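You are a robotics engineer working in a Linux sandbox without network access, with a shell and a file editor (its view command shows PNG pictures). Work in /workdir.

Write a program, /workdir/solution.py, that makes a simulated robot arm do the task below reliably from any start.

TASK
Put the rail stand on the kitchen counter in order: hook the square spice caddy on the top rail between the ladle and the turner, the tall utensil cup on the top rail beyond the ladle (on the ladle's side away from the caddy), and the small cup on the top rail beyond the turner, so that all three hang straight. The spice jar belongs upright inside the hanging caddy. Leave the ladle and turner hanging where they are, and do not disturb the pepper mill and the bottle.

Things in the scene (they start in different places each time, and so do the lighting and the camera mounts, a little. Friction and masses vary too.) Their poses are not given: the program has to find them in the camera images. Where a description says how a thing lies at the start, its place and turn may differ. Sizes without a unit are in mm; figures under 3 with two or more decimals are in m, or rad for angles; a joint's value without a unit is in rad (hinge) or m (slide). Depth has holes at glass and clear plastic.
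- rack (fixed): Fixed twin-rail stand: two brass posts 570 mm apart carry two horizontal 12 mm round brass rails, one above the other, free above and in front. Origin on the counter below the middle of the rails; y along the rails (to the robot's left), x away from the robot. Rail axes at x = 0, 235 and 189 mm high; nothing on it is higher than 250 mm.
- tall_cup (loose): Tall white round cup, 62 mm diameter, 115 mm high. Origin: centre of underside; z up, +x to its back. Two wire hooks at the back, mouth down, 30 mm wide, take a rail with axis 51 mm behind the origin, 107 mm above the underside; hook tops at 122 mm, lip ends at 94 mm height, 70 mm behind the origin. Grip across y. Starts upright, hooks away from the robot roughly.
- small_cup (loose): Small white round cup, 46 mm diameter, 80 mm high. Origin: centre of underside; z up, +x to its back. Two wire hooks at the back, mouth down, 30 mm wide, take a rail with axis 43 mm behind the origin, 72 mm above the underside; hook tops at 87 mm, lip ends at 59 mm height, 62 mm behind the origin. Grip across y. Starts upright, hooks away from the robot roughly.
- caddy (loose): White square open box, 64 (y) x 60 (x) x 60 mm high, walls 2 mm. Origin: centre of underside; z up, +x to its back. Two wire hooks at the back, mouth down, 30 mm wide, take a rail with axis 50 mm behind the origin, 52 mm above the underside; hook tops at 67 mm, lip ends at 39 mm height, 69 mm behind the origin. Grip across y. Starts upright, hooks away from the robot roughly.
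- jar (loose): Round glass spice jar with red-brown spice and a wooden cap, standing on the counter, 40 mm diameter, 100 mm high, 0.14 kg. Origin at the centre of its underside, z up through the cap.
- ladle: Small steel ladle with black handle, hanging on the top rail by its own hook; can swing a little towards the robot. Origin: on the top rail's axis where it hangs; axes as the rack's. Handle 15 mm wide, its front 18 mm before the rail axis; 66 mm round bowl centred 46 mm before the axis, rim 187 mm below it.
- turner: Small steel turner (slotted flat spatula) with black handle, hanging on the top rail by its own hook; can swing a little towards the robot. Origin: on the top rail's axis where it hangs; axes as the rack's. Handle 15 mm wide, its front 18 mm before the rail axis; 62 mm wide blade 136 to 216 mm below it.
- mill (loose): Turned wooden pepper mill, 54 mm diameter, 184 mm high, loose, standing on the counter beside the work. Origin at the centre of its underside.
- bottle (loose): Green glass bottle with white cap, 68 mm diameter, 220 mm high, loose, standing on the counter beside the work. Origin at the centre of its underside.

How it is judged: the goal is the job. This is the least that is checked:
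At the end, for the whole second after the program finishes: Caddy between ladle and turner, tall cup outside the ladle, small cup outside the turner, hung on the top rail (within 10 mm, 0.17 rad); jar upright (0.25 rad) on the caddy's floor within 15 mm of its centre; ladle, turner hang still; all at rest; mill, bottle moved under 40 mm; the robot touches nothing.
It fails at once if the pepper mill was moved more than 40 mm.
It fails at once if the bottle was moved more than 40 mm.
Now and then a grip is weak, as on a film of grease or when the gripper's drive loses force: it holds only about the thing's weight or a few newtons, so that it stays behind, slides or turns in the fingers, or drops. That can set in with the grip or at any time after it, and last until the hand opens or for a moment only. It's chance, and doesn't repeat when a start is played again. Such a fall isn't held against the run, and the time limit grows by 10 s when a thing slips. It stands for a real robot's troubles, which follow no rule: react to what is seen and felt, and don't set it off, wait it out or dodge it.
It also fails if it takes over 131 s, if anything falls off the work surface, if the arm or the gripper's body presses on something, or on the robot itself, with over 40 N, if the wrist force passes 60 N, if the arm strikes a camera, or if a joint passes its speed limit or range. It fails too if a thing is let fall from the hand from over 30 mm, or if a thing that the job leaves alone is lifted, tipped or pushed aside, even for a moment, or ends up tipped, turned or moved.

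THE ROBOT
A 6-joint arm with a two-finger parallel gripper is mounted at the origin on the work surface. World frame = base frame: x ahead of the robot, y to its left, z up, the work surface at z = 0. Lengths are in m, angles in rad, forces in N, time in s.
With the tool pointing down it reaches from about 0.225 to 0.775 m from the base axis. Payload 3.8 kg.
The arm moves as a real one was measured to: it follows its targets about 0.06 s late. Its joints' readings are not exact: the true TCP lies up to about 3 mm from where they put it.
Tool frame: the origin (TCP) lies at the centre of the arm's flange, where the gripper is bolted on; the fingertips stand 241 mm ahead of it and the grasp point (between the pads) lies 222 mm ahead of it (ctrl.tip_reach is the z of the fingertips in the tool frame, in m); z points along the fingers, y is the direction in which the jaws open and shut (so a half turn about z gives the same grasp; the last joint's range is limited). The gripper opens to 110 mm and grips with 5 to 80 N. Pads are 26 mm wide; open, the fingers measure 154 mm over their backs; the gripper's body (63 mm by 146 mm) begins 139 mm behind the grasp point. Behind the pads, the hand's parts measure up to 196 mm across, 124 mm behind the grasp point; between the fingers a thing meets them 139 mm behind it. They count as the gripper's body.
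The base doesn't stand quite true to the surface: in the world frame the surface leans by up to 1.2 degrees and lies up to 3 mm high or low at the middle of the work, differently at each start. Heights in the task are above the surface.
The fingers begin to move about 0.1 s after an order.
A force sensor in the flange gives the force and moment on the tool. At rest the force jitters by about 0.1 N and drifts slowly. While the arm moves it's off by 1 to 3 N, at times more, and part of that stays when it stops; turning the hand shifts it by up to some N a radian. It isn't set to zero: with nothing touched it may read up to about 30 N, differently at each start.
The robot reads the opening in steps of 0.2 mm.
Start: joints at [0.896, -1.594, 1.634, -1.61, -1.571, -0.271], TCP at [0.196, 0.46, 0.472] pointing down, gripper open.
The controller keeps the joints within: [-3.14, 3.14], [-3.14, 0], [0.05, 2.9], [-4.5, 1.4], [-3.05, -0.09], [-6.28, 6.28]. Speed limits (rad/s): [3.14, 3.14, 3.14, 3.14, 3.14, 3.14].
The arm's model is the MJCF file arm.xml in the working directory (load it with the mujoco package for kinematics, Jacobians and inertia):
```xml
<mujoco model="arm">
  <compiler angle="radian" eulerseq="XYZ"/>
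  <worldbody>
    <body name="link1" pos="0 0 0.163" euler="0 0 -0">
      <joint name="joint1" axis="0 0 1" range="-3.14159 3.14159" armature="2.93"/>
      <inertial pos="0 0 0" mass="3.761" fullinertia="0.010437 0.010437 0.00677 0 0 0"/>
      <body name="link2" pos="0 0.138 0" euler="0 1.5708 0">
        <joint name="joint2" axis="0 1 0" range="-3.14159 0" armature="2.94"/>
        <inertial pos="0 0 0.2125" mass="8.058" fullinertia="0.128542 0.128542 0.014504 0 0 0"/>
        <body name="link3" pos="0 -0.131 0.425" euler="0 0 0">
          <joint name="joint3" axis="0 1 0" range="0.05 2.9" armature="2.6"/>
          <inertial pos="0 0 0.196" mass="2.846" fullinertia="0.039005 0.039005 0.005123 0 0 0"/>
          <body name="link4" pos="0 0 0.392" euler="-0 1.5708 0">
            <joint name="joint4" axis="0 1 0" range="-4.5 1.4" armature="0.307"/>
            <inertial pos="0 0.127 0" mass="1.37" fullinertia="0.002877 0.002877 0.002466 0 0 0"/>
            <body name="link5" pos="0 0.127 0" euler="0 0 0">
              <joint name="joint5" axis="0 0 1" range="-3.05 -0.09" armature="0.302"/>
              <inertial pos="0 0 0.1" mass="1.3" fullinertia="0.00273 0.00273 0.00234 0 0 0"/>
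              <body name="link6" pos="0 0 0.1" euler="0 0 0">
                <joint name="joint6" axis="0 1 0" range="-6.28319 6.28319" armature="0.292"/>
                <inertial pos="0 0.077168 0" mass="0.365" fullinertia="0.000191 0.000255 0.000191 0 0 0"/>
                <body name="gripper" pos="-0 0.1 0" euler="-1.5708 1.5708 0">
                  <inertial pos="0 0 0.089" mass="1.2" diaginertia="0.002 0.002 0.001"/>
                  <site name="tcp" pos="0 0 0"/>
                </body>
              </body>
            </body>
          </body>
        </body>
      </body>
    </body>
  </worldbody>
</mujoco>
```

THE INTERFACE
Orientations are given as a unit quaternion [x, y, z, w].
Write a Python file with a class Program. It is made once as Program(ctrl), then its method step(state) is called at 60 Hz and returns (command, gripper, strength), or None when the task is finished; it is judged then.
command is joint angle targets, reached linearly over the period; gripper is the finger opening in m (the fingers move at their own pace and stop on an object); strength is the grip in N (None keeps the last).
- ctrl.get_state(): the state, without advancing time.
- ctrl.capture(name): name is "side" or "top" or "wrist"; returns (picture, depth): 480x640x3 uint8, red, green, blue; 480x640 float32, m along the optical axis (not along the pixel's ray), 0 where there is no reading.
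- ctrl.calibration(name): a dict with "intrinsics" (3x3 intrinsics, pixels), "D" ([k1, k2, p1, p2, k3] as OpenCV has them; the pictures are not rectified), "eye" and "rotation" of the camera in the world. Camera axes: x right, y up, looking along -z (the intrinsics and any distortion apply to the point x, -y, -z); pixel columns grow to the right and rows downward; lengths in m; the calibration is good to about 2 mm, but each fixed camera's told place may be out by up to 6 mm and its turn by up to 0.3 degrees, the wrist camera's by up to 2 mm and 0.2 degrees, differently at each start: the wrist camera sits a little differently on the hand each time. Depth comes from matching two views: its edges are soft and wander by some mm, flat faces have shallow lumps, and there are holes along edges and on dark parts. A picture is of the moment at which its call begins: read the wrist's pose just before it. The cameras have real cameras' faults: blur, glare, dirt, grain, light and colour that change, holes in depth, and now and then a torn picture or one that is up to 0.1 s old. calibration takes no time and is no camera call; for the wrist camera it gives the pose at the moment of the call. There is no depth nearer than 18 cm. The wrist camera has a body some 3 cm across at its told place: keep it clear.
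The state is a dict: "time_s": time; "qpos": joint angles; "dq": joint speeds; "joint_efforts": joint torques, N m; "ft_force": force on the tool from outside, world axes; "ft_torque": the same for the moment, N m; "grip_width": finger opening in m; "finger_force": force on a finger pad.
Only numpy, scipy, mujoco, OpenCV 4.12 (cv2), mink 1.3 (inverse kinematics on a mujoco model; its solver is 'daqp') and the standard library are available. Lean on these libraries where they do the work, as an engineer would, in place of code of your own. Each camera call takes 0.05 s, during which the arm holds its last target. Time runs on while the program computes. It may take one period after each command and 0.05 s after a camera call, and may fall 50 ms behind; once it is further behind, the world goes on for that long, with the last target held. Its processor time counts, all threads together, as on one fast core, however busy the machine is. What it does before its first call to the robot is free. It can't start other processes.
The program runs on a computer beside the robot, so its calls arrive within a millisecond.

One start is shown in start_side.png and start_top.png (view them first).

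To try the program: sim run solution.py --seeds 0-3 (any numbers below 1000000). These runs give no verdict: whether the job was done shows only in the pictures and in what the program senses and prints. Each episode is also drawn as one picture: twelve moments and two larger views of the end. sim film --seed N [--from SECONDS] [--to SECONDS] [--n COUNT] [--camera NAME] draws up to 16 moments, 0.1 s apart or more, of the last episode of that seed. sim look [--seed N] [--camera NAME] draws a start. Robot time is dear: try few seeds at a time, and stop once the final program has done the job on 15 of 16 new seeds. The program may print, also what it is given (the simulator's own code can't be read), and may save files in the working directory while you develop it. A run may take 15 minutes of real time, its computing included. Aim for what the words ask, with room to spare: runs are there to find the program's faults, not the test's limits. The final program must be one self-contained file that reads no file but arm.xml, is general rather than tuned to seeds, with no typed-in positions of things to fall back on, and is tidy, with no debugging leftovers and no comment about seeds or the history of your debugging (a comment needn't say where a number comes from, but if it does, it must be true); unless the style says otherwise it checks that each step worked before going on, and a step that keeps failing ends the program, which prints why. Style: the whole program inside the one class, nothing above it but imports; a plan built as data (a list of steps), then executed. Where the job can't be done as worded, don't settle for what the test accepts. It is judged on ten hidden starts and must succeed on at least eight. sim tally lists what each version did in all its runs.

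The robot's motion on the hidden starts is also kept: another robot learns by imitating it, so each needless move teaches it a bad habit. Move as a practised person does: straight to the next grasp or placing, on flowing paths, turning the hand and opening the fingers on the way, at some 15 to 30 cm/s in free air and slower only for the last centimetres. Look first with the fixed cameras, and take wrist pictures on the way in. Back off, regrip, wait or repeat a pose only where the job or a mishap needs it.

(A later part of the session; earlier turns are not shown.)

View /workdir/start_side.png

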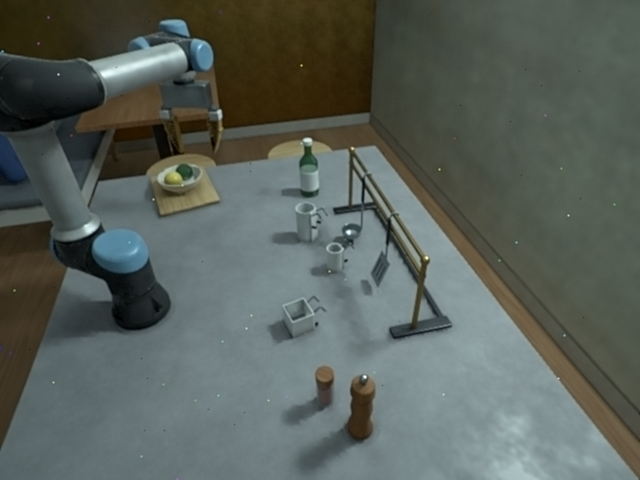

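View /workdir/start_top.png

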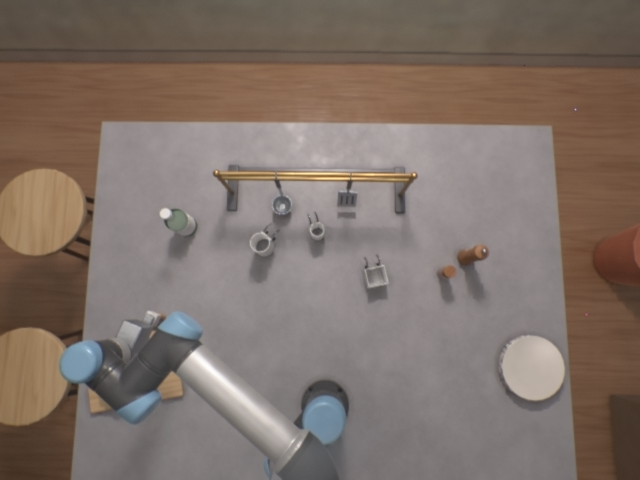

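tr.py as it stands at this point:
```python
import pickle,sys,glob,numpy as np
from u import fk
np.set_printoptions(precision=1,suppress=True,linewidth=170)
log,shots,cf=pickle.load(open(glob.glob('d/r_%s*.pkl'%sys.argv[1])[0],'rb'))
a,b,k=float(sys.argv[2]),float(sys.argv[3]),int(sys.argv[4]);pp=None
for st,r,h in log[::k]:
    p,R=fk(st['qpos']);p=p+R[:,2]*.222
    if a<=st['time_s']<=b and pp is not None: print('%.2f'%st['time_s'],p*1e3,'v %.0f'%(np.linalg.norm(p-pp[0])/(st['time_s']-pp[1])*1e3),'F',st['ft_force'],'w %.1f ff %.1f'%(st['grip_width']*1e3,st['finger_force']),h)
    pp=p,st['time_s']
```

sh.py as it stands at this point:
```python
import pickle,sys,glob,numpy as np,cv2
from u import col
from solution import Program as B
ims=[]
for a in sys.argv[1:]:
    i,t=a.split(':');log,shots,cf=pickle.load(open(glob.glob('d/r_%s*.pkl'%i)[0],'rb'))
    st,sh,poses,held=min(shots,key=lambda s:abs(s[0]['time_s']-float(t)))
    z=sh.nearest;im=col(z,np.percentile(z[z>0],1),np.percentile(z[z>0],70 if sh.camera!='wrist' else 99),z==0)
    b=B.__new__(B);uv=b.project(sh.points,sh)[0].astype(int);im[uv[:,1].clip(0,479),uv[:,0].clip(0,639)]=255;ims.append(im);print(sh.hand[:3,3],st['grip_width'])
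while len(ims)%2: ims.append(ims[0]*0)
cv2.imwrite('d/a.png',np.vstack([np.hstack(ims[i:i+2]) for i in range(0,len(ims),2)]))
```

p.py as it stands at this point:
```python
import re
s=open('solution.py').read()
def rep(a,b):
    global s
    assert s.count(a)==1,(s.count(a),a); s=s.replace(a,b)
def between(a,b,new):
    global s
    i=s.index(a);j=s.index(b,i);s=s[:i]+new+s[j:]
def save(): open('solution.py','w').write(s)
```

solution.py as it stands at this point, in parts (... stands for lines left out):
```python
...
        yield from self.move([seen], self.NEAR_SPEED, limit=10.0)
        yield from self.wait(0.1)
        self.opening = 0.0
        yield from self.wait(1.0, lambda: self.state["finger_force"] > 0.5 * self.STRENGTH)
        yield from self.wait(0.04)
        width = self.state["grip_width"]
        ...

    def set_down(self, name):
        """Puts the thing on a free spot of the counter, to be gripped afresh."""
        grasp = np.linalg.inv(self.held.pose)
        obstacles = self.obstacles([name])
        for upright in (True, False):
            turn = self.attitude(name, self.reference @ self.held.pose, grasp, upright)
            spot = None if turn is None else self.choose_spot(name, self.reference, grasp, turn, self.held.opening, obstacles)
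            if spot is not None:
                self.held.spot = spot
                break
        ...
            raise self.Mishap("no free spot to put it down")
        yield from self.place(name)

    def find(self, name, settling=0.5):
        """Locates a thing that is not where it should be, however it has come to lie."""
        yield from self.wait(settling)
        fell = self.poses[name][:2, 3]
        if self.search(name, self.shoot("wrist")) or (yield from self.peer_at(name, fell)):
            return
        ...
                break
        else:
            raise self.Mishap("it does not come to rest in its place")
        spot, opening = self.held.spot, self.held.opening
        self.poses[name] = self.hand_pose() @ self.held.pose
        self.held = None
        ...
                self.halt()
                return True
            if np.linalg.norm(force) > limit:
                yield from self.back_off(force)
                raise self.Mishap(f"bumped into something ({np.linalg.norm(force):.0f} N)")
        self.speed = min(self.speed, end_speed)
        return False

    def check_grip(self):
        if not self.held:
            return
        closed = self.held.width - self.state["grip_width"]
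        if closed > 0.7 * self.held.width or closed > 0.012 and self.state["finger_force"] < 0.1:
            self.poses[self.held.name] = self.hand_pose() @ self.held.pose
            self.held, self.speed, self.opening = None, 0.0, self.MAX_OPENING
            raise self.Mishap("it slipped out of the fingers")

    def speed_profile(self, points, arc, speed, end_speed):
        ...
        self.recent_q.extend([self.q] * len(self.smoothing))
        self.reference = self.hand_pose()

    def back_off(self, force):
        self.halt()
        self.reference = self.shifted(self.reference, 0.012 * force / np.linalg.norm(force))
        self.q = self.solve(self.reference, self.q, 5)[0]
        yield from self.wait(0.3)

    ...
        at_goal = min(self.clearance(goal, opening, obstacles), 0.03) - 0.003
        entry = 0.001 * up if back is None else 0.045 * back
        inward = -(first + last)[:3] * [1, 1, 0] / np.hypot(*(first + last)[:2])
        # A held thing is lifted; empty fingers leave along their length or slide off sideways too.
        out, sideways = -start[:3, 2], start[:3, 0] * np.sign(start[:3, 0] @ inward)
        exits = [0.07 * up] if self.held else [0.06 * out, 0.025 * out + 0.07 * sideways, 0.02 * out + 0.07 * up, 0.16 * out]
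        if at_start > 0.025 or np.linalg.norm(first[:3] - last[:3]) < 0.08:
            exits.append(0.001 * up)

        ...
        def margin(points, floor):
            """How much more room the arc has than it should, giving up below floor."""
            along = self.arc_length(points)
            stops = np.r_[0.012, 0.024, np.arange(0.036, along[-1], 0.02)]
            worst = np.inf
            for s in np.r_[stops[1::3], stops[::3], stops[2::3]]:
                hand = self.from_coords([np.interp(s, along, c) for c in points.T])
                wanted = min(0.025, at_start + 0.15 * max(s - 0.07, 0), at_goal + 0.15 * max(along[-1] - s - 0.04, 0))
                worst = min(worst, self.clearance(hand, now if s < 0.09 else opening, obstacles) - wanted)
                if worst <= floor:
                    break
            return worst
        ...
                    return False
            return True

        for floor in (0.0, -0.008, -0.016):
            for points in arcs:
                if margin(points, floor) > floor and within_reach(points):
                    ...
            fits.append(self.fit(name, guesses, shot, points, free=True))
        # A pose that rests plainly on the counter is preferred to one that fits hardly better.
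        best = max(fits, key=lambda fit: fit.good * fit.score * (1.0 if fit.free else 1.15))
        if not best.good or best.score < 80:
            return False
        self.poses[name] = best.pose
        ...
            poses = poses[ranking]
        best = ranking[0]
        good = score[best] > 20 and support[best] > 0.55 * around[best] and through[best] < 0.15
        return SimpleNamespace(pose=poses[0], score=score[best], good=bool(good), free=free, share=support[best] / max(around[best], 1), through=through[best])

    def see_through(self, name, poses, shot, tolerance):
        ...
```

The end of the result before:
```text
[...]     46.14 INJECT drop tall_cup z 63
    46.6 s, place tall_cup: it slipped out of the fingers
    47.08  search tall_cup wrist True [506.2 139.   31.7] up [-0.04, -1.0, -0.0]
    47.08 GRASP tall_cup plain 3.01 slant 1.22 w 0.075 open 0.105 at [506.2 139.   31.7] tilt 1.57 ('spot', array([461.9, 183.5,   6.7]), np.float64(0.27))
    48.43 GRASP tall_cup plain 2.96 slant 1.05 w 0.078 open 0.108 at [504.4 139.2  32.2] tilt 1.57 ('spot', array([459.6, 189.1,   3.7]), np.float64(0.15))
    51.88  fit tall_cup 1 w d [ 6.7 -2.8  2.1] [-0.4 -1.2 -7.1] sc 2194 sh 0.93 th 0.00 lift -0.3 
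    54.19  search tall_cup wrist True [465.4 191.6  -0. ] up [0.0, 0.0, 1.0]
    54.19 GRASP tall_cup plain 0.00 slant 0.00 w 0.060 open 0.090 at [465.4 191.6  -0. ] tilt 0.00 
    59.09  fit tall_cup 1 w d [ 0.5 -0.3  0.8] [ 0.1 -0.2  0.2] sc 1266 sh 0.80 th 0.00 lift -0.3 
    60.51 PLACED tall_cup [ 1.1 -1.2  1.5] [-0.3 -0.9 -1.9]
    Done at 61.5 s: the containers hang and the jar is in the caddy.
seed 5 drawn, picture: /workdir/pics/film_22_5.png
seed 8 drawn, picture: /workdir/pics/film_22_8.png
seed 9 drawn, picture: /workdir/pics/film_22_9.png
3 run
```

```bash
cd /workdir; sim film --seed 5 --from 34 --to 39 --n 12 --camera side; sim film --seed 8 --from 43.5 --to 49 --n 4 --camera top; python tr.py 23782_27799 36 39 5; python sh.py 23782_27800:79.94 23782_27800:85.76 23782_27800:86.78 23782_27799:34
```

View /workdir/pics/part_3_5.png

View /workdir/d/a.png

```text
picture: /workdir/pics/part_3_5.png
picture: /workdir/pics/part_4_8.png
36.05 [538.8  98.1 176.8] v 51 F [ 0.3 -4.7 -1.4] w 105.0 ff 0.0 None
36.13 [541.7  95.  175. ] v 55 F [-0.1 -4.7 -1.7] w 105.0 ff 0.0 None
36.22 [545.2  92.1 173.2] v 59 F [-1.  -6.6 -0.9] w 105.0 ff 0.0 None
36.30 [549.4  89.2 171.4] v 65 F [-1.9 -5.7 -0.6] w 105.0 ff 0.0 None
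36.38 [554.2  86.5 169.6] v 70 F [-2.1 -7.5 -1.8] w 105.0 ff 0.0 None
36.47 [559.4  83.8 167.5] v 74 F [-2.8 -6.7 -1.9] w 105.0 ff 0.0 None
36.55 [564.8  81.1 165.1] v 78 F [-3.5 -6.9 -1.2] w 105.0 ff 0.0 None
36.63 [570.4  78.5 162. ] v 83 F [-4. -8. -2.] w 105.0 ff 0.0 None
36.72 [575.9  76.  157.8] v 88 F [-4.7 -9.2 -1.9] w 105.0 ff 0.0 None
36.80 [581.4  74.  152.5] v 95 F [ -4.5 -10.7  -1.3] w 105.0 ff 0.0 None
36.88 [586.5  72.9 144.5] v 115 F [-4.5 -9.5 -1.8] w 105.0 ff 0.0 None
36.97 [590.3  72.9 134.1] v 132 F [-3.6 -9.  -2.6] w 105.0 ff 0.0 None
37.10 [593.2  73.5 123.9] v 80 F [-4.4 -9.7 -0.6] w 105.0 ff 0.0 None
37.18 [595.5  74.  116.1] v 97 F [ -4.3 -10.3  -2. ] w 105.0 ff 0.0 None
37.27 [598.1  74.9 107.6] v 108 F [-4.3 -9.8 -1.9] w 105.0 ff 0.0 None
37.35 [600.8  75.9  99.5] v 103 F [-3.6 -8.1 -1.2] w 105.0 ff 0.0 None
37.43 [603.3  76.7  91.5] v 102 F [-4.  -9.2 -1.4] w 105.0 ff 0.0 None
37.52 [605.7  77.2  82.8] v 108 F [-2.9 -9.3 -0.8] w 105.0 ff 0.0 None
37.60 [608.1  77.7  73.9] v 110 F [-3.8 -8.8 -1.8] w 105.0 ff 0.0 None
37.68 [610.6  78.2  65.1] v 110 F [-3.6 -8.9 -1.5] w 105.0 ff 0.0 None
37.77 [613.1  78.8  56.3] v 109 F [-4.5 -8.9 -1.4] w 105.0 ff 0.0 None
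37.85 [615.4  79.2  48.4] v 100 F [ -3.4 -10.    0.9] w 105.0 ff 1.2 None
37.93 [617.3  79.4  43.6] v 62 F [ -2.7 -10.7   4.4] w 105.0 ff 2.7 None
38.02 [618.1  79.4  42.1] v 20 F [ -3.1 -11.5   5.8] w 105.0 ff 3.0 None
38.10 [618.4  79.7  42.1] v 5 F [-0.3 -7.5  2.2] w 90.7 ff 1.2 None
38.18 [617.9  79.7  41.7] v 8 F [-2.4 -8.6  1.3] w 76.0 ff 30.1 tall_cup
38.27 [617.8  79.8  41.7] v 2 F [-1.9 -8.5 -0.7] w 75.8 ff 30.0 tall_cup
38.35 [617.   79.7  43.1] v 19 F [ -4.6  -9.1 -11.3] w 75.6 ff 29.8 tall_cup
38.43 [614.2  79.3  47.1] v 58 F [-15.9 -17.9 -13.8] w 75.2 ff 29.4 tall_cup
38.52 [615.8  78.4  44.1] v 42 F [  2.7 -14.4  11.5] w 73.5 ff 29.9 tall_cup
38.60 [616.6  78.6  40.9] v 40 F [  5.8 -10.   35.9] w 73.7 ff 33.7 tall_cup
38.68 [616.7  79.2  39.9] v 14 F [ 3.7 -5.4 41.7] w 75.2 ff 30.8 tall_cup
[ 0.41895722 -0.11162269  0.26996779] 0.11004
[ 0.4327328  -0.08896313  0.26985997] 0.11004
[0.42905681 0.00857757 0.26976823] 0.11004
[0.603423   0.10435186 0.19163979] 0.09177
```

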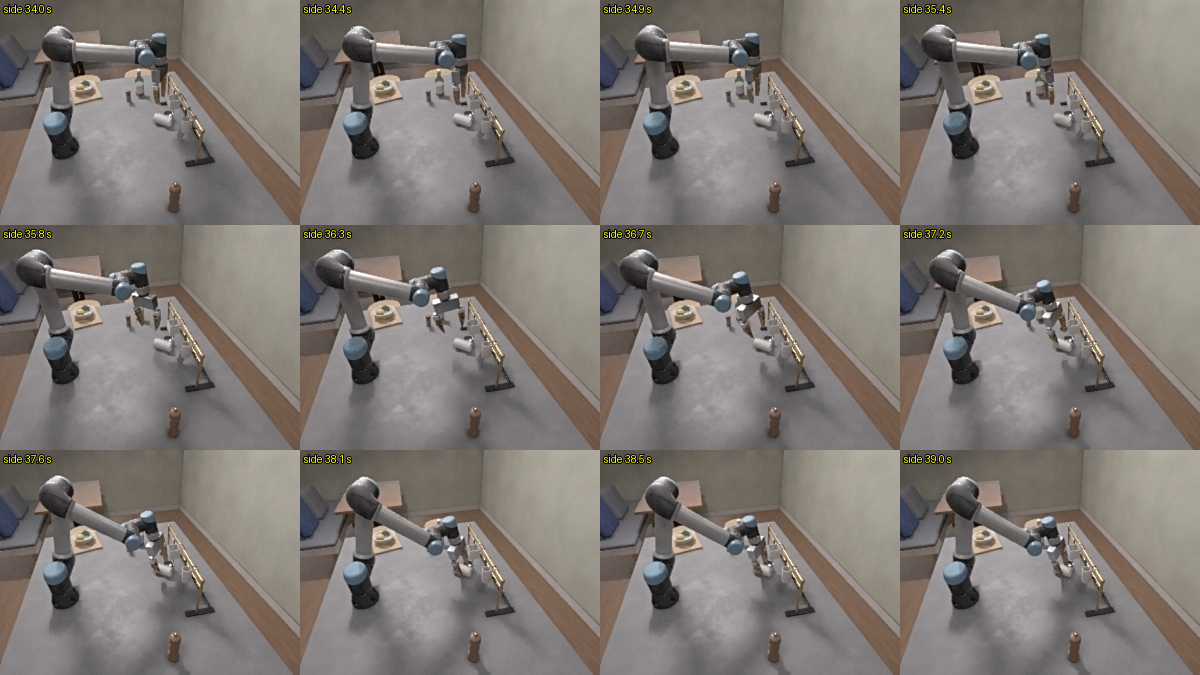

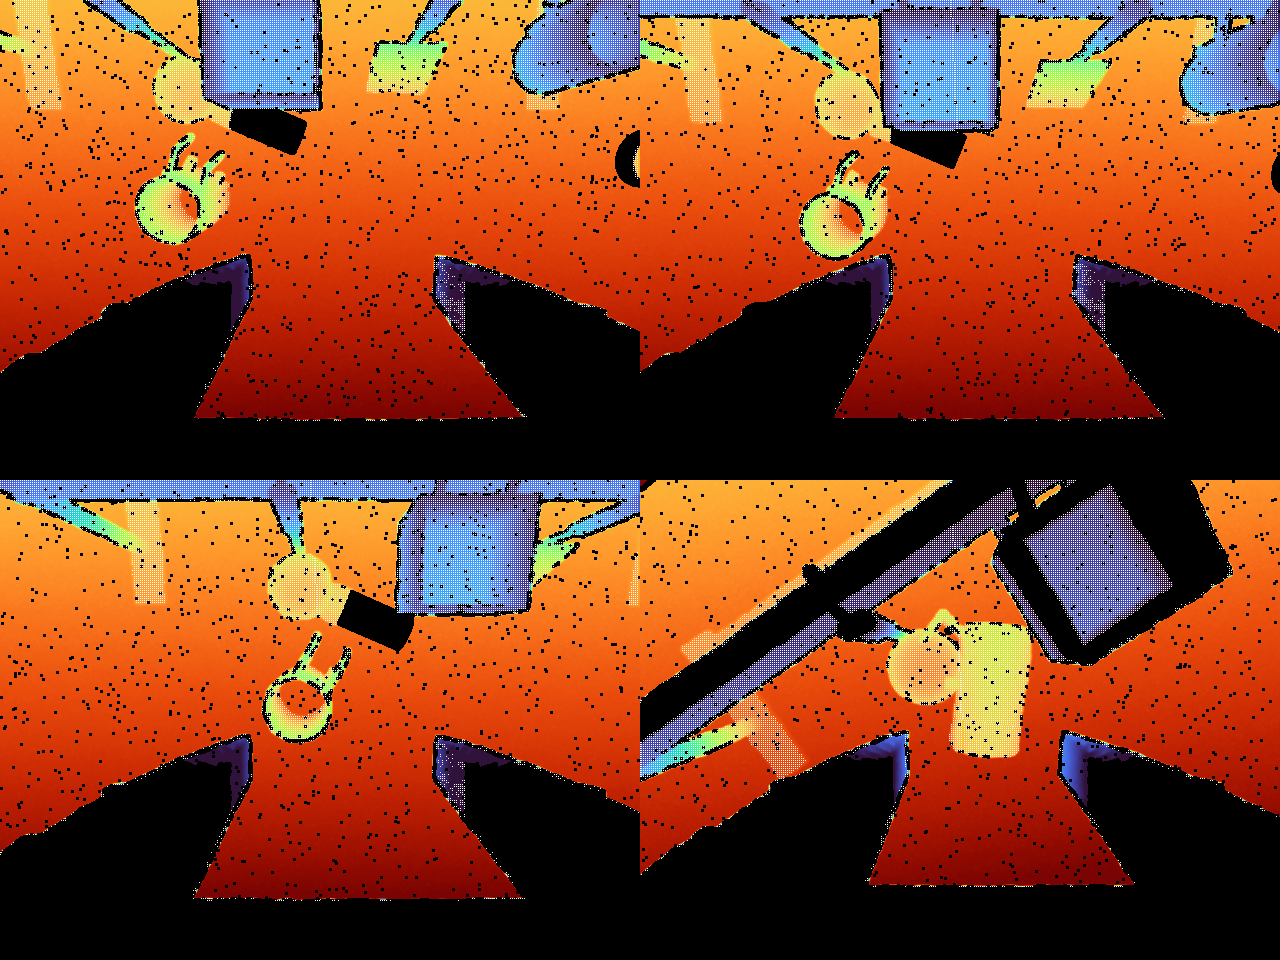

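```bash
cd /workdir; rm d/r_*; cat > p1.py <<'E'
from p import *
rep("                yield from self.back_off(force)\n","                yield from self.back_off(points[np.argmin(np.abs(arc - s + 0.2 * self.speed + 0.015))])\n")
between("    def back_off(self","        self.q = self.solve(self.reference",'''    def back_off(self, earlier):
        """Stops, and gives way by up to a centimetre towards an earlier point of the path."""
        self.halt()
        way = earlier[:3] - self.reference[:3, 3]
        self.reference = self.shifted(self.reference, way * 0.01 / max(np.linalg.norm(way), 0.01))
''')
rep('''        grasp = np.linalg.inv(self.held.pose)
        obstacles''','''        grasp = np.linalg.inv(self.held.pose)
        if self.apply(self.reference @ self.held.pose, self.shapes[name].hull)[:, 2].min() < 0.01:
            yield from self.let_go()
            yield from self.step_back_and_find(name)
            return
        obstacles''')
between("        spot, opening = self.held.spot, self.held.opening","    def aim(",'''        on_counter = self.held.spot is not None
        yield from self.let_go()
        yield from self.step_back_and_find(name) if on_counter else self.check_placed(name)

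    def let_go(self):
        held, self.held = self.held, None
        self.poses[held.name] = self.hand_pose() @ held.pose
        yield from self.open_fingers(held.opening)

    def step_back_and_find(self, name):
        yield from self.move([self.reference @ self.pose([0, 0, -0.06])])
        yield from self.find(name)

''')
rep("def find(self, name, settling=0.5):","def find(self, name):")
rep("        yield from self.wait(settling)\n","        yield from self.wait(0.9 if self.poses[name][2, 3] > 0.06 else 0.3)         # for it to come to rest\n")
rep("best.score < 80","best.score < 40")
rep("self.wait(1.0, lambda","self.wait(0.5, lambda")
rep("        # A held thing is lifted; empty fingers leave along their length or slide off sideways too.\n","        # A held thing is lifted, or first drawn out from under what hems it in; empty fingers\n        # leave along their length or slide off sideways.\n")
between("        exits = [0.07 * up] if","        if at_start > 0.025",'''        if not self.held:
            exits = [0.06 * out, 0.025 * out + 0.07 * sideways, 0.02 * out + 0.07 * up, 0.16 * out]
        elif self.surface_distance(self.held.name, start @ self.held.pose, obstacles).min() > 0.012:
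            exits = [0.07 * up]
        else:
            exits = [0.07 * up] + [0.01 * up + 0.08 * self.spin(a) @ inward for a in (0, -0.8, 0.8)]
''')
rep("stops = np.r_[0.012, 0.024, np.arange(0.036, along[-1], 0.02)]","stops = np.r_[np.arange(0.008, 0.04, 0.008), np.arange(0.04, along[-1], 0.02)]")
rep("""                worst = min(worst, self.clearance(hand, now if s < 0.09 else opening, obstacles) - wanted)
""","""                room = self.clearance(hand, now if s < 0.09 else opening, obstacles, counter_bonus=0.004)
                worst = min(worst, room - max(wanted, 0.003))
""")
rep("for floor in (0.0, -0.008, -0.016):","for floor in (0.0, -0.003, -0.008, -0.016):")
rep(""", share=support[best] / max(around[best], 1), through=through[best])""",")")
save()
E
python p1.py; OMP_NUM_THREADS=1 OPENBLAS_NUM_THREADS=1 python offr.py | grep -v "^(" | grep -v "grasp no grasp.*near [12]\?[0-9] "; python off.py | awk '{print $NF}' | tr '\n' ' '; cat -n solution.py | sed -n 1,560p
```

```text
5.084888696670532 {'tall_cup': (3318, 30), 'jar': (7776, 39), 'small_cup': (2760, 26), 'caddy': (866, 6)}
caddy (0, -1, 0) 3 carry loop [-0.106  -0.0633] [ 0.8525 -0.5227] near 16 0.0
[0.268  0.6376 1.533 ]
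np.int64(6))} 0.0037] 0.093 0.095 0.094 0.025 -0.0091] 0.096 0.11 0.102 0.022 0.0084] 0.106 0.109 0.093 0.025 -0.0033] 0.095 0.107 0.097 0.023 0.0098] 0.096 0.11 0.098 0.024 -0.0004] 0.083 0.095 0.096 0.023 -0.0017] 0.096 0.093 0.096 0.025 0.0133] 0.083 0.098 0.095 0.026      1	import itertools
     2	from collections import Counter, deque
     3	from types import SimpleNamespace
     4	
     5	import cv2
     6	import mink
     7	import mujoco
     8	import numpy as np
     9	from scipy import ndimage
    10	from scipy.interpolate import BSpline
    11	from scipy.spatial import cKDTree
    12	from scipy.spatial.transform import Rotation
    13	
    14	
    15	class Program:
    16	    """Hangs the caddy and the two cups on the top rail and stands the jar in the caddy.
    17	
    18	    Things are found by fitting their shapes to depth pictures. Poses are 4x4 matrices in the
    19	    counter frame (the base frame, levelled on the counter). The hand's pose is the tool frame
    20	    moved to the grasp point. Steps are generators that yield once per control period.
    21	    """
    22	
    23	    class Mishap(Exception):
    24	        """A step did not work; the message says why."""
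    25	
    26	    class Blocked(Mishap):
    27	        """A thing can't be picked up yet; it may be once the others are in their places."""
    28	
    29	    DT = 1 / 60
    30	    GRASP_REACH = 0.222
    31	    TIP = 0.019                     # fingertips beyond the grasp point
    32	    MAX_OPENING = 0.110
    33	    STRENGTH = 30.0
    34	    FREE_SPEED, NEAR_SPEED, TOUCH_SPEED = 0.28, 0.11, 0.025
    35	    ACCELERATION, JOINT_SPEED = 1.2, 1.8
    36	    TURN_RADIUS = 0.17              # path length that one radian of turning counts for
    37	    TOUCH_FORCE, BUMP_FORCE = 3.5, 16.0
    38	    MAX_SLANT = 1.2                 # of the hand from the vertical
    39	    MAX_MISHAPS = 5                 # per thing
    40	    CELL = 0.002                    # of the shapes' nearest-surface grids
    41	    HAND_DOWN = np.diag([-1.0, 1.0, -1.0])      # fingers down, wrist camera towards +x
    42	
    43	    RAIL_Z, LOWER_RAIL_Z, RAIL_RADIUS, POST_Y = 0.235, 0.189, 0.006, 0.285
    44	    # Half depth, half width, height, and half the distance between the two hooks.
    45	    CONTAINERS = {"tall_cup": (0.031, 0.031, 0.115, 0.0155),
    46	                  "small_cup": (0.023, 0.023, 0.080, 0.0115),
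    47	                  "caddy": (0.030, 0.032, 0.060, 0.020)}
    48	    JAR_RADIUS, JAR_HEIGHT, CAP_HEIGHT, WALL = 0.020, 0.100, 0.020, 0.002
    49	    MOVABLE = ("tall_cup", "jar", "small_cup", "caddy")
    50	
    51	    def __init__(self, ctrl):
    52	        self.ctrl = ctrl
    53	        self.arm = mujoco.MjModel.from_xml_path("arm.xml")
    54	        self.config = mink.Configuration(self.arm)
    55	        self.tcp_task = mink.FrameTask("tcp", "site", position_cost=1.0, orientation_cost=0.3)
    56	        self.limits = [mink.ConfigurationLimit(self.arm)]
    57	        self.shapes = self.build_shapes()
    58	        self.grasps = {name: self.build_grasps(name) for name in self.MOVABLE}
    59	        self.rng = np.random.default_rng(0)
    60	        self.rays = {}
    61	
    62	        self.state = ctrl.get_state()
    63	        self.q = np.array(self.state["qpos"])               # joint reference before smoothing
    64	        self.smoothing = np.convolve(np.ones(9) / 9, np.ones(5) / 5)
    65	        self.recent_q = deque([self.q] * len(self.smoothing), maxlen=len(self.smoothing))
    66	        self.forces = deque([np.array(self.state["ft_force"])], maxlen=10)
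    67	        self.opening = self.MAX_OPENING
    68	        self.speed = 0.0
    69	        self.counter = np.eye(4)                            # counter frame in the base frame
    70	        self.reference = self.home = None                   # hand poses: commanded, and at the start
    71	        self.poses = {}
    72	        self.seen_close = set()                             # things the wrist camera has placed
    73	        self.along_rail = {}
    74	        self.clutter = None
    75	        self.last_shots = []
    76	        self.held = None
    77	        self.routine = self.run()
    78	
    79	    def step(self, state):
    80	        self.state = state
    81	        self.forces.append(np.array(state["ft_force"]))
    82	        try:
    83	            next(self.routine)
    84	        except StopIteration:
    85	            return None
    86	        self.recent_q.append(self.q)
    87	        return self.smoothing @ np.array(self.recent_q), self.opening, self.STRENGTH
    88	
    89	    # ---------------------------------------------------------------- the plan
    90	
    91	    def run(self):
    92	        for attempt in range(3):
    93	            try:
    94	                self.survey()
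    95	                break
    96	            except self.Mishap as why:
    97	                print(f"Survey failed: {why}")
    98	                yield
    99	        else:
   100	            print("Stopped: the scene could not be made out.")
   101	            return
   102	        yield from self.execute(self.make_plan())
   103	
   104	    def make_plan(self):
   105	        """The steps, in the order with the least travel and the freest grasps."""
   106	        def blocked(name, other):
   107	            grasp = self.grasps[name][0]
   108	            hand = self.poses[name] @ grasp.pose
   109	            return max(0.0, 0.015 - self.clearance(hand, grasp.width + 0.03, self.hull_points([other])))
   110	
   111	        hindrance = {pair: blocked(*pair) for pair in itertools.permutations(self.MOVABLE, 2)}
   112	
   113	        def cost(order):
   114	            stops = [self.reference] + [T for name in order for T in (self.poses[name], self.goal(name))]
   115	            travel = np.linalg.norm(np.diff([T[:3, 3] for T in stops], axis=0), axis=1).sum()
   116	            return travel + 50 * sum(hindrance[pair] for pair in itertools.combinations(order, 2))
   117	
   118	        orders = [o for o in itertools.permutations(self.MOVABLE) if o.index("caddy") < o.index("jar")]
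   119	        steps = [(action, name) for name in min(orders, key=cost) for action in ("pick", "place")]
   120	        return steps + [("withdraw", None)] + [("confirm", name) for name in (*self.CONTAINERS, "jar")]
   121	
   122	    def execute(self, plan):
   123	        """Runs the steps; a thing that is not in its place after its steps gets further ones."""
   124	        queue, mishaps = deque(plan), Counter()
   125	        while queue:
   126	            action, name = queue.popleft()
   127	            try:
   128	                yield from getattr(self, action)(name)
   129	                unfinished = action in ("place", "set_down", "find") and not self.in_place(name)
   130	                extra = [("pick", name), ("place", name)] if unfinished else []
   131	            except self.Mishap as why:
   132	                print(f"{self.state['time_s']:.1f} s, {action} {name}: {why}")
   133	                mishaps[name] += 1
   134	                if mishaps[name] > self.MAX_MISHAPS:
   135	                    print(f"Stopped: {action} {name} keeps failing.")
   136	                    return
   137	                if action == "pick":
   138	                    queue.popleft()
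   139	                elif action == "confirm":
   140	                    queue.extendleft([(action, name), ("withdraw", None)])
   141	                extra = [("set_down" if self.held else "find", name)] if name else []
   142	                if isinstance(why, self.Blocked):
   143	                    queue.insert(queue.index(("withdraw", None)), extra.pop())
   144	            queue.extendleft(reversed(extra))
   145	        print(f"Done at {self.state['time_s']:.1f} s: the containers hang and the jar is in the caddy.")
   146	
   147	    def goal(self, name):
   148	        if name == "jar":
   149	            caddy = self.poses["caddy"] if self.in_place("caddy") else self.goal("caddy")
   150	            return caddy @ self.pose([0, 0, self.WALL])
   151	        return self.poses["rack"] @ self.pose([0, self.along_rail[name], self.RAIL_Z] - self.shapes[name].seat)
   152	
   153	    def in_place(self, name):
   154	        offset = np.linalg.inv(self.goal(name)) @ self.poses[name]
   155	        if name == "jar":
   156	            return np.hypot(*offset[:2, 3]) < 0.014 and abs(offset[2, 3]) < 0.008 and self.tilt(offset) < 0.2
   157	        seat = self.shapes[name].seat
   158	        miss = self.apply(offset, seat) - seat
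   159	        turn = Rotation.from_matrix(offset[:3, :3]).magnitude()
   160	        return np.hypot(miss[0], miss[2]) < 0.008 and abs(miss[1]) < 0.04 and turn < 0.15
   161	
   162	    # ---------------------------------------------------------------- the steps
   163	
   164	    def pick(self, name):
   165	        """Goes to the thing, takes a wrist picture on the way in, and grips it."""
   166	        for attempt in range(3):
   167	            grasp, opening, spot = self.choose_grasp(name)
   168	            hand = self.poses[name] @ grasp.pose
   169	            back = -hand[:3, 2]
   170	            grasp.tries += 1
   171	            path = self.plan_path(self.shifted(hand, grasp.lead * back), back, opening, skip=())
   172	            yield from self.move(path, end_speed=self.NEAR_SPEED, opening=opening)
   173	            self.look_at(name)
   174	            seen = self.poses[name] @ grasp.pose
   175	            shift, turn = self.difference(seen, hand)
   176	            free = self.clearance(seen, opening, self.obstacles([name]))
   177	            if shift < 0.025 and turn < 0.45 and free > 0.002:
   178	                break
   179	        else:
   180	            raise self.Mishap("it is never where it was last seen")
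   181	        yield from self.move([self.shifted(seen, (grasp.lead - 0.018) * back)], self.NEAR_SPEED, self.NEAR_SPEED)
   182	        yield from self.move([seen], self.NEAR_SPEED, limit=10.0)
   183	        yield from self.wait(0.1)
   184	        self.opening = 0.0
   185	        yield from self.wait(0.5, lambda: self.state["finger_force"] > 0.5 * self.STRENGTH)
   186	        yield from self.wait(0.04)
   187	        width = self.state["grip_width"]
   188	        if abs(width - grasp.width) > 0.016 or self.state["finger_force"] < 0.5 * self.STRENGTH:
   189	            yield from self.open_fingers(opening)
   190	            raise self.Mishap(f"no firm grip (fingers {width * 1000:.0f} mm apart)")
   191	        grasp.tries = 0
   192	        self.held = SimpleNamespace(name=name, pose=np.linalg.inv(grasp.pose), width=width,
   193	                                    opening=opening, spot=spot)
   194	
   195	    def place(self, name):
   196	        """Carries the thing to its place, or to a free spot if this grasp can't get it there."""
   197	        if self.held.spot is not None:
   198	            yield from self.lower(lambda: self.held.spot, self.counter_descent())
   199	        elif name == "jar":
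   200	            yield from self.lower(lambda: self.goal(name), [(0, 0.092), (0, 0.072), (0, 0.010), (0, -0.008)])
   201	        else:
   202	            # The stand-offs pass in front of the top rail, then the hooks' lips pass behind it.
   203	            descent = [(-0.013, 0.042), (-0.004, 0.025), (0, 0.011), (0.001, -0.006)]
   204	            yield from self.lower(lambda: self.goal(name), descent)
   205	
   206	    def set_down(self, name):
   207	        """Puts the thing on a free spot of the counter, to be gripped afresh."""
   208	        grasp = np.linalg.inv(self.held.pose)
   209	        if self.apply(self.reference @ self.held.pose, self.shapes[name].hull)[:, 2].min() < 0.01:
   210	            yield from self.let_go()
   211	            yield from self.step_back_and_find(name)
   212	            return
   213	        obstacles = self.obstacles([name])
   214	        for upright in (True, False):
   215	            turn = self.attitude(name, self.reference @ self.held.pose, grasp, upright)
   216	            spot = None if turn is None else self.choose_spot(name, self.reference, grasp, turn, self.held.opening, obstacles)
   217	            if spot is not None:
   218	                self.held.spot = spot
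   219	                break
   220	        else:
   221	            raise self.Mishap("no free spot to put it down")
   222	        yield from self.place(name)
   223	
   224	    def find(self, name):
   225	        """Locates a thing that is not where it should be, however it has come to lie."""
   226	        yield from self.wait(0.9 if self.poses[name][2, 3] > 0.06 else 0.3)         # for it to come to rest
   227	        fell = self.poses[name][:2, 3]
   228	        if self.search(name, self.shoot("wrist")) or (yield from self.peer_at(name, fell)):
   229	            return
   230	        yield from self.move_aside(name, self.home)
   231	        strays = self.strays(name, self.shoot("top", 3))
   232	        for centre in self.nearest_clusters(strays, fell)[:3]:
   233	            if (yield from self.peer_at(name, centre)):
   234	                return
   235	        raise self.Mishap("it is nowhere to be seen")
   236	
   237	    def peer_at(self, name, place):
   238	        """Searches a place from where neither the fingers nor the rack are in the wrist camera's way."""
   239	        x, y, _ = self.apply(np.linalg.inv(self.poses["rack"]), np.r_[place, 0])
   240	        view = self.poses["rack"] @ self.pose([min(x - 0.08, -0.17), y, 0.27], self.HAND_DOWN)
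   241	        view[:2, 3] *= max(1.0, 0.3 / np.hypot(*view[:2, 3]))
   242	        yield from self.move_aside(name, view)
   243	        return self.search(name, self.shoot("wrist"))
   244	
   245	    def move_aside(self, lost, hand):
   246	        path = self.plan_path(hand, None, self.MAX_OPENING, [lost] if self.poses[lost][2, 3] > 0.06 else [])
   247	        yield from self.move(path, opening=self.MAX_OPENING)
   248	        yield from self.wait(0.3)
   249	
   250	    def withdraw(self, _):
   251	        yield from self.move([self.shifted(self.reference, [-0.04, 0, 0.07])])
   252	        yield from self.wait(0.3)
   253	        self.last_shots = [self.shoot(camera) for camera in ("wrist", "side")]
   254	
   255	    def confirm(self, name):
   256	        """Checks that no camera sees through the place where the thing should be."""
   257	        if max(self.see_through(name, self.poses[name][None], shot, 0.03)[0] for shot in self.last_shots) > 0.5:
   258	            raise self.Mishap("it has left its place")
   259	        yield from ()
   260	
   261	    @staticmethod
   262	    def counter_descent():
   263	        return [(0, 0.040), (0, 0.025), (0, 0.010), (0, -0.010)]
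< truncated lines 267-325 >
... fit = self.fit(name, [self.poses[name], self.goal(name)], shot, free=True)
   323	            if fit.good:
   324	                self.poses[name] = fit.pose
   325	                if self.in_place(name):
   326	                    return
   327	            yield from self.wait(0.3)
   328	        raise self.Mishap("it did not stay in its place when let go")
   329	
   330	    # ---------------------------------------------------------------- motion
   331	
   332	    def move(self, path, speed=FREE_SPEED, end_speed=0.0, opening=None, limit=BUMP_FORCE, feel=None):
   333	        """Leads the hand through the poses. With feel, stops and returns True at that upward force."""
   334	        points = np.array([self.to_coords(T) for T in [self.reference, *path]])
   335	        points[:, 5] = np.unwrap(points[:, 5])
   336	        arc = self.arc_length(points)
   337	        marks, allowed = self.speed_profile(points, arc, speed, end_speed)
   338	        rest_force = np.mean(self.forces, axis=0)
   339	        s = 0.0
   340	        while s < arc[-1] - 1e-6:
   341	            self.speed = min(np.interp(s, marks, allowed), self.speed + self.ACCELERATION * self.DT)
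   342	            for attempt in range(4):
   343	                ahead = min(s + self.speed * self.DT, arc[-1])
   344	                hand = self.from_coords([np.interp(ahead, arc, c) for c in points.T])
   345	                q, error = self.solve(hand, self.q, 3)
   346	                excess = np.abs(q - self.q).max() / (self.JOINT_SPEED * self.DT)
   347	                if excess <= 1:
   348	                    break
   349	                self.speed /= 1.1 * excess
   350	            if error > 0.01:
   351	                self.halt()
   352	                raise self.Mishap("the path leaves the arm's reach")
   353	            s, self.reference, self.q = ahead, hand, self.q + (q - self.q) / max(1.0, excess)
   354	            if opening is not None and s > min(0.09, arc[-1] / 2):
   355	                self.opening = opening
   356	            yield
   357	            force = np.mean(list(self.forces)[-3:], axis=0) - rest_force
   358	            if speed > self.NEAR_SPEED:
   359	                rest_force += 0.08 * force          # the sensor's offset wanders as the hand turns
   360	            self.check_grip()
   361	            if feel and force[2] > feel:
   362	                self.halt()
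   363	                return True
   364	            if np.linalg.norm(force) > limit:
   365	                yield from self.back_off(points[np.argmin(np.abs(arc - s + 0.2 * self.speed + 0.015))])
   366	                raise self.Mishap(f"bumped into something ({np.linalg.norm(force):.0f} N)")
   367	        self.speed = min(self.speed, end_speed)
   368	        return False
   369	
   370	    def check_grip(self):
   371	        if not self.held:
   372	            return
   373	        closed = self.held.width - self.state["grip_width"]
   374	        if closed > 0.7 * self.held.width or closed > 0.012 and self.state["finger_force"] < 0.1:
   375	            self.poses[self.held.name] = self.hand_pose() @ self.held.pose
   376	            self.held, self.speed, self.opening = None, 0.0, self.MAX_OPENING
   377	            raise self.Mishap("it slipped out of the fingers")
   378	
   379	    def speed_profile(self, points, arc, speed, end_speed):
   380	        """The speed allowed along a path: less in bends, and down to end_speed ahead of its end."""
   381	        marks = np.linspace(0, arc[-1], int(arc[-1] / 0.004) + 3)
   382	        line = np.array([np.interp(marks, arc, c) for c in points.T[:3]])
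   383	        bend = np.linalg.norm(np.gradient(np.gradient(line, marks[1], axis=1), marks[1], axis=1), axis=0)
   384	        allowed = np.minimum(speed, np.sqrt(self.ACCELERATION / (bend + 1e-6)).clip(0.08))
   385	        allowed[marks >= arc[-1] - 0.15 * end_speed - 1e-9] = max(end_speed, 0.02)
   386	        to_go = marks - marks[:, None]
   387	        return marks, np.sqrt(np.where(to_go >= 0, allowed ** 2 + self.ACCELERATION * to_go, np.inf).min(1))
   388	
   389	    def halt(self):
   390	        self.q, self.speed = np.array(self.state["qpos"]), 0.0
   391	        self.recent_q.extend([self.q] * len(self.smoothing))
   392	        self.reference = self.hand_pose()
   393	
   394	    def back_off(self, earlier):
   395	        """Stops, and gives way by up to a centimetre towards an earlier point of the path."""
   396	        self.halt()
   397	        way = earlier[:3] - self.reference[:3, 3]
   398	        self.reference = self.shifted(self.reference, way * 0.01 / max(np.linalg.norm(way), 0.01))
   399	        self.q = self.solve(self.reference, self.q, 5)[0]
   400	        yield from self.wait(0.3)
   401	
   402	    def wait(self, seconds, until=lambda: False):
   403	        self.speed = 0.0
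   404	        for _ in range(round(seconds / self.DT)):
   405	            if until():
   406	                return
   407	            yield
   408	
   409	    def open_fingers(self, opening):
   410	        self.opening = opening
   411	        yield from self.wait(0.8, lambda: self.state["grip_width"] > opening - 0.003)
   412	
   413	    def solve(self, hand, q, iterations):
   414	        """Joint angles near q for a hand pose, and the error that is left."""
   415	        tcp = self.counter @ hand @ self.pose([0, 0, -self.GRASP_REACH])
   416	        self.tcp_task.set_target(mink.SE3.from_matrix(tcp))
   417	        self.config.update(q)
   418	        for _ in range(iterations):
   419	            change = mink.solve_ik(self.config, [self.tcp_task], 1.0, "daqp", 1e-5, limits=self.limits)
   420	            size = np.abs(change).max()
   421	            self.config.integrate_inplace(change, min(1.0, 0.5 / (size + 1e-12)))
   422	            if size < 0.01:
   423	                break
   424	        return self.config.q.copy(), np.linalg.norm(self.tcp_task.compute_error(self.config) * ([1] * 3 + [0.2] * 3))
   425	
   426	    def hand_pose(self):
   427	        self.config.update(np.array(self.state["qpos"]))
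   428	        tcp = self.config.get_transform_frame_to_world("tcp", "site").as_matrix()
   429	        return np.linalg.inv(self.counter) @ tcp @ self.pose([0, 0, self.GRASP_REACH])
   430	
   431	    def arm_segments(self, q):
   432	        """Base, upper arm, forearm and the three wrist links as (start, end) in the counter frame."""
   433	        self.config.update(q)
   434	        data = self.config.data
   435	        base, upper, fore, wrist1, wrist2, wrist3, flange = data.xpos[1:8]
   436	        elbow = upper + 0.425 * data.xmat[2].reshape(3, 3)[:, 2]
   437	        ends = [(np.zeros(3), base), (upper, elbow), (fore, wrist1), (wrist1, wrist2), (wrist2, wrist3), (wrist3, flange)]
   438	        return self.apply(np.linalg.inv(self.counter), np.array(ends))
   439	
   440	    def reachable(self, hand, q, obstacles, spare=0.015):
   441	        """Joint angles for the pose, or None if it is out of reach or the arm would touch something."""
   442	        q, error = self.solve(hand, q, 25)
   443	        if error > 0.001 or not 0.15 + 10 * spare < q[2] < 2.8 - 10 * spare or abs(q[4] + np.pi / 2) > 1.4 - 10 * spare:
   444	            return None
   445	        segments = self.arm_segments(q)
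   446	        links = np.linspace(segments[:, 0], segments[:, 1], 6, axis=1)
   447	        column, fore, wrist = links[:2].reshape(-1, 3), links[2], links[3:].reshape(-1, 3)
   448	        outer = np.vstack([fore, wrist])
   449	        local = self.apply(np.linalg.inv(hand), np.vstack([column, fore]))
   450	        free = (outer[:, 2].min() > 0.07 + spare
   451	                and self.hand_distance(local, self.MAX_OPENING).min() > 0.068 + spare
   452	                and cKDTree(column).query(wrist)[0].min() > 0.13 + spare
   453	                and cKDTree(outer).query(obstacles, distance_upper_bound=0.1)[0].min() > 0.055 + spare)
   454	        return q if free else None
   455	
   456	    # ---------------------------------------------------------------- planning
   457	
   458	    def plan_path(self, goal, back, opening, skip):
   459	        """The shortest of some smooth arcs that is clear of everything; it ends moving along -back, if given."""
   460	        start, up = self.reference, np.array([0, 0, 1.0])
   461	        first, last = self.to_coords(start), self.to_coords(goal)
   462	        obstacles = self.obstacles(skip)
   463	        now = self.state["grip_width"]
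   464	        at_start = min(self.clearance(start, now, obstacles), 0.03) - 0.003
   465	        at_goal = min(self.clearance(goal, opening, obstacles), 0.03) - 0.003
   466	        entry = 0.001 * up if back is None else 0.045 * back
   467	        inward = -(first + last)[:3] * [1, 1, 0] / np.hypot(*(first + last)[:2])
   468	        # A held thing is lifted, or first drawn out from under what hems it in; empty fingers
   469	        # leave along their length or slide off sideways.
   470	        out, sideways = -start[:3, 2], start[:3, 0] * np.sign(start[:3, 0] @ inward)
   471	        if not self.held:
   472	            exits = [0.06 * out, 0.025 * out + 0.07 * sideways, 0.02 * out + 0.07 * up, 0.16 * out]
   473	        elif self.surface_distance(self.held.name, start @ self.held.pose, obstacles).min() > 0.012:
   474	            exits = [0.07 * up]
   475	        else:
   476	            exits = [0.07 * up] + [0.01 * up + 0.08 * self.spin(a) @ inward for a in (0, -0.8, 0.8)]
   477	        if at_start > 0.025 or np.linalg.norm(first[:3] - last[:3]) < 0.08:
   478	            exits.append(0.001 * up)
   479	
   480	        def offset(point, by):
   481	            return np.r_[point[:3] + by, point[3:]]
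   482	
   483	        def arc(leave, rise, drop, pull):
   484	            controls = [first, offset(first, 0.3 * leave), offset(first, leave + rise * up)]
   485	            arrive = [offset(last, entry + drop * up), offset(last, 0.05 * entry), last]
   486	            if pull:
   487	                middle = (controls[-1] + arrive[0]) / 2
   488	                middle[2] = max(controls[-1][2], arrive[0][2]) - 0.02
   489	                controls.append(offset(middle, pull * inward))
   490	            controls = np.array(controls + arrive)
   491	            knots = np.r_[0, 0, np.linspace(0, 1, len(controls) - 1), 1, 1]
   492	            return BSpline(knots, controls, 2)(np.linspace(0, 1, 120))
   493	
   494	        arcs = [arc(*c) for c in itertools.product(exits, (0, 0.05, 0.12, 0.2), (0, 0.05, 0.12), (0, 0.04, 0.13))]
   495	        arcs.sort(key=lambda points: np.linalg.norm(np.diff(points[:, :3], axis=0), axis=1).sum())
   496	
   497	        def margin(points, floor):
   498	            """How much more room the arc has than it should, giving up below floor."""
   499	            along = self.arc_length(points)
   500	            stops = np.r_[np.arange(0.008, 0.04, 0.008), np.arange(0.04, along[-1], 0.02)]
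   501	            worst = np.inf
   502	            for s in np.r_[stops[1::3], stops[::3], stops[2::3]]:
   503	                hand = self.from_coords([np.interp(s, along, c) for c in points.T])
   504	                wanted = min(0.025, at_start + 0.15 * max(s - 0.07, 0), at_goal + 0.15 * max(along[-1] - s - 0.04, 0))
   505	                room = self.clearance(hand, now if s < 0.09 else opening, obstacles, counter_bonus=0.004)
   506	                worst = min(worst, room - max(wanted, 0.003))
   507	                if worst <= floor:
   508	                    break
   509	            return worst
   510	
   511	        def within_reach(points):
   512	            q, slanted = self.q, max(self.tilt(T @ self.pose(turn=self.HAND_DOWN)) for T in (start, goal)) > 0.4
   513	            for point in points[14::15] if slanted else points[[np.argmax(points[:, 2]), -1]]:
   514	                q = self.reachable(self.from_coords(point), q, obstacles, spare=0.0)
   515	                if q is None:
   516	                    return False
   517	            return True
   518	
   519	        for floor in (0.0, -0.003, -0.008, -0.016):
   520	            for points in arcs:
   521	                if margin(points, floor) > floor and within_reach(points):
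   522	                    return [self.from_coords(point) for point in points[1:]]
   523	        raise self.Mishap("no clear path")
   524	
   525	    def choose_grasp(self, name):
   526	        """A grasp, the opening to come in with, and a spot to stand the thing on first (or None)."""
   527	        if name == "jar" and not self.in_place("caddy"):
   528	            raise self.Blocked("the caddy is not hanging yet")
   529	        thing, obstacles = self.poses[name], self.obstacles([name])
   530	
   531	        def fitting(grasp, margin, *places):
   532	            """The widest opening that leaves the margin free at all the thing's places."""
   533	            hands = [T @ grasp.pose @ self.pose([0, 0, -back]) for T in places for back in (0, 0.04, grasp.lead, grasp.lead + 0.03)]
   534	            for opening in grasp.openings:
   535	                if all(self.clearance(hand, opening, obstacles, counter_bonus=margin - 0.004) > margin for hand in hands):
   536	                    return opening if all(self.reachable(h, self.q, obstacles) is not None for h in hands[::3]) else None
   537	            return None
   538	
   539	        if self.tilt(thing) < 0.5:
   540	            direct = [grasp for grasp in self.grasps[name] if grasp.direct and grasp.tries < 3]
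   541	            # The fingers pass the caddy's rim closely whichever way they hold the jar.
   542	            ends = (thing, self.shifted(self.goal(name), [0, 0, 0.02 * (name == "jar")]))
   543	            for margin in (0.012, 0.007, 0.004):
   544	                for grasp in direct:
   545	                    opening = fitting(grasp, margin, *ends)
   546	                    if opening:
   547	                        return grasp, opening, None
   548	
   549	        def awkwardness(grasp):
   550	            hand = thing @ grasp.pose
   551	            turn = abs(self.to_coords(hand)[5] - self.to_coords(self.reference)[5])
   552	            slant = np.arccos(np.clip(-hand[2, 2], -1, 1))
   553	            return grasp.penalty + 0.5 * max(grasp.tries - 1, 0) + 0.6 * slant + abs(hand[2, 1]) + 0.1 * turn + 2 * max(grasp.slant - 0.9, 0)
   554	
   555	        from_above = [g for g in self.grasps[name]
   556	                      if (thing @ g.pose)[2, 2] < -0.55 and abs((thing @ g.pose)[2, 1]) < 0.3]
   557	        from_above.sort(key=awkwardness)
   558	        for margin, upright in ((0.006, True), (0.006, False), (0.002, True), (0.002, False)):
   559	            options = ((g, self.attitude(name, thing, g.pose, upright)) for g in from_above)
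   560	            options = ((g, turn, fitting(g, margin, thing)) for g, turn in options if turn is not None)
```

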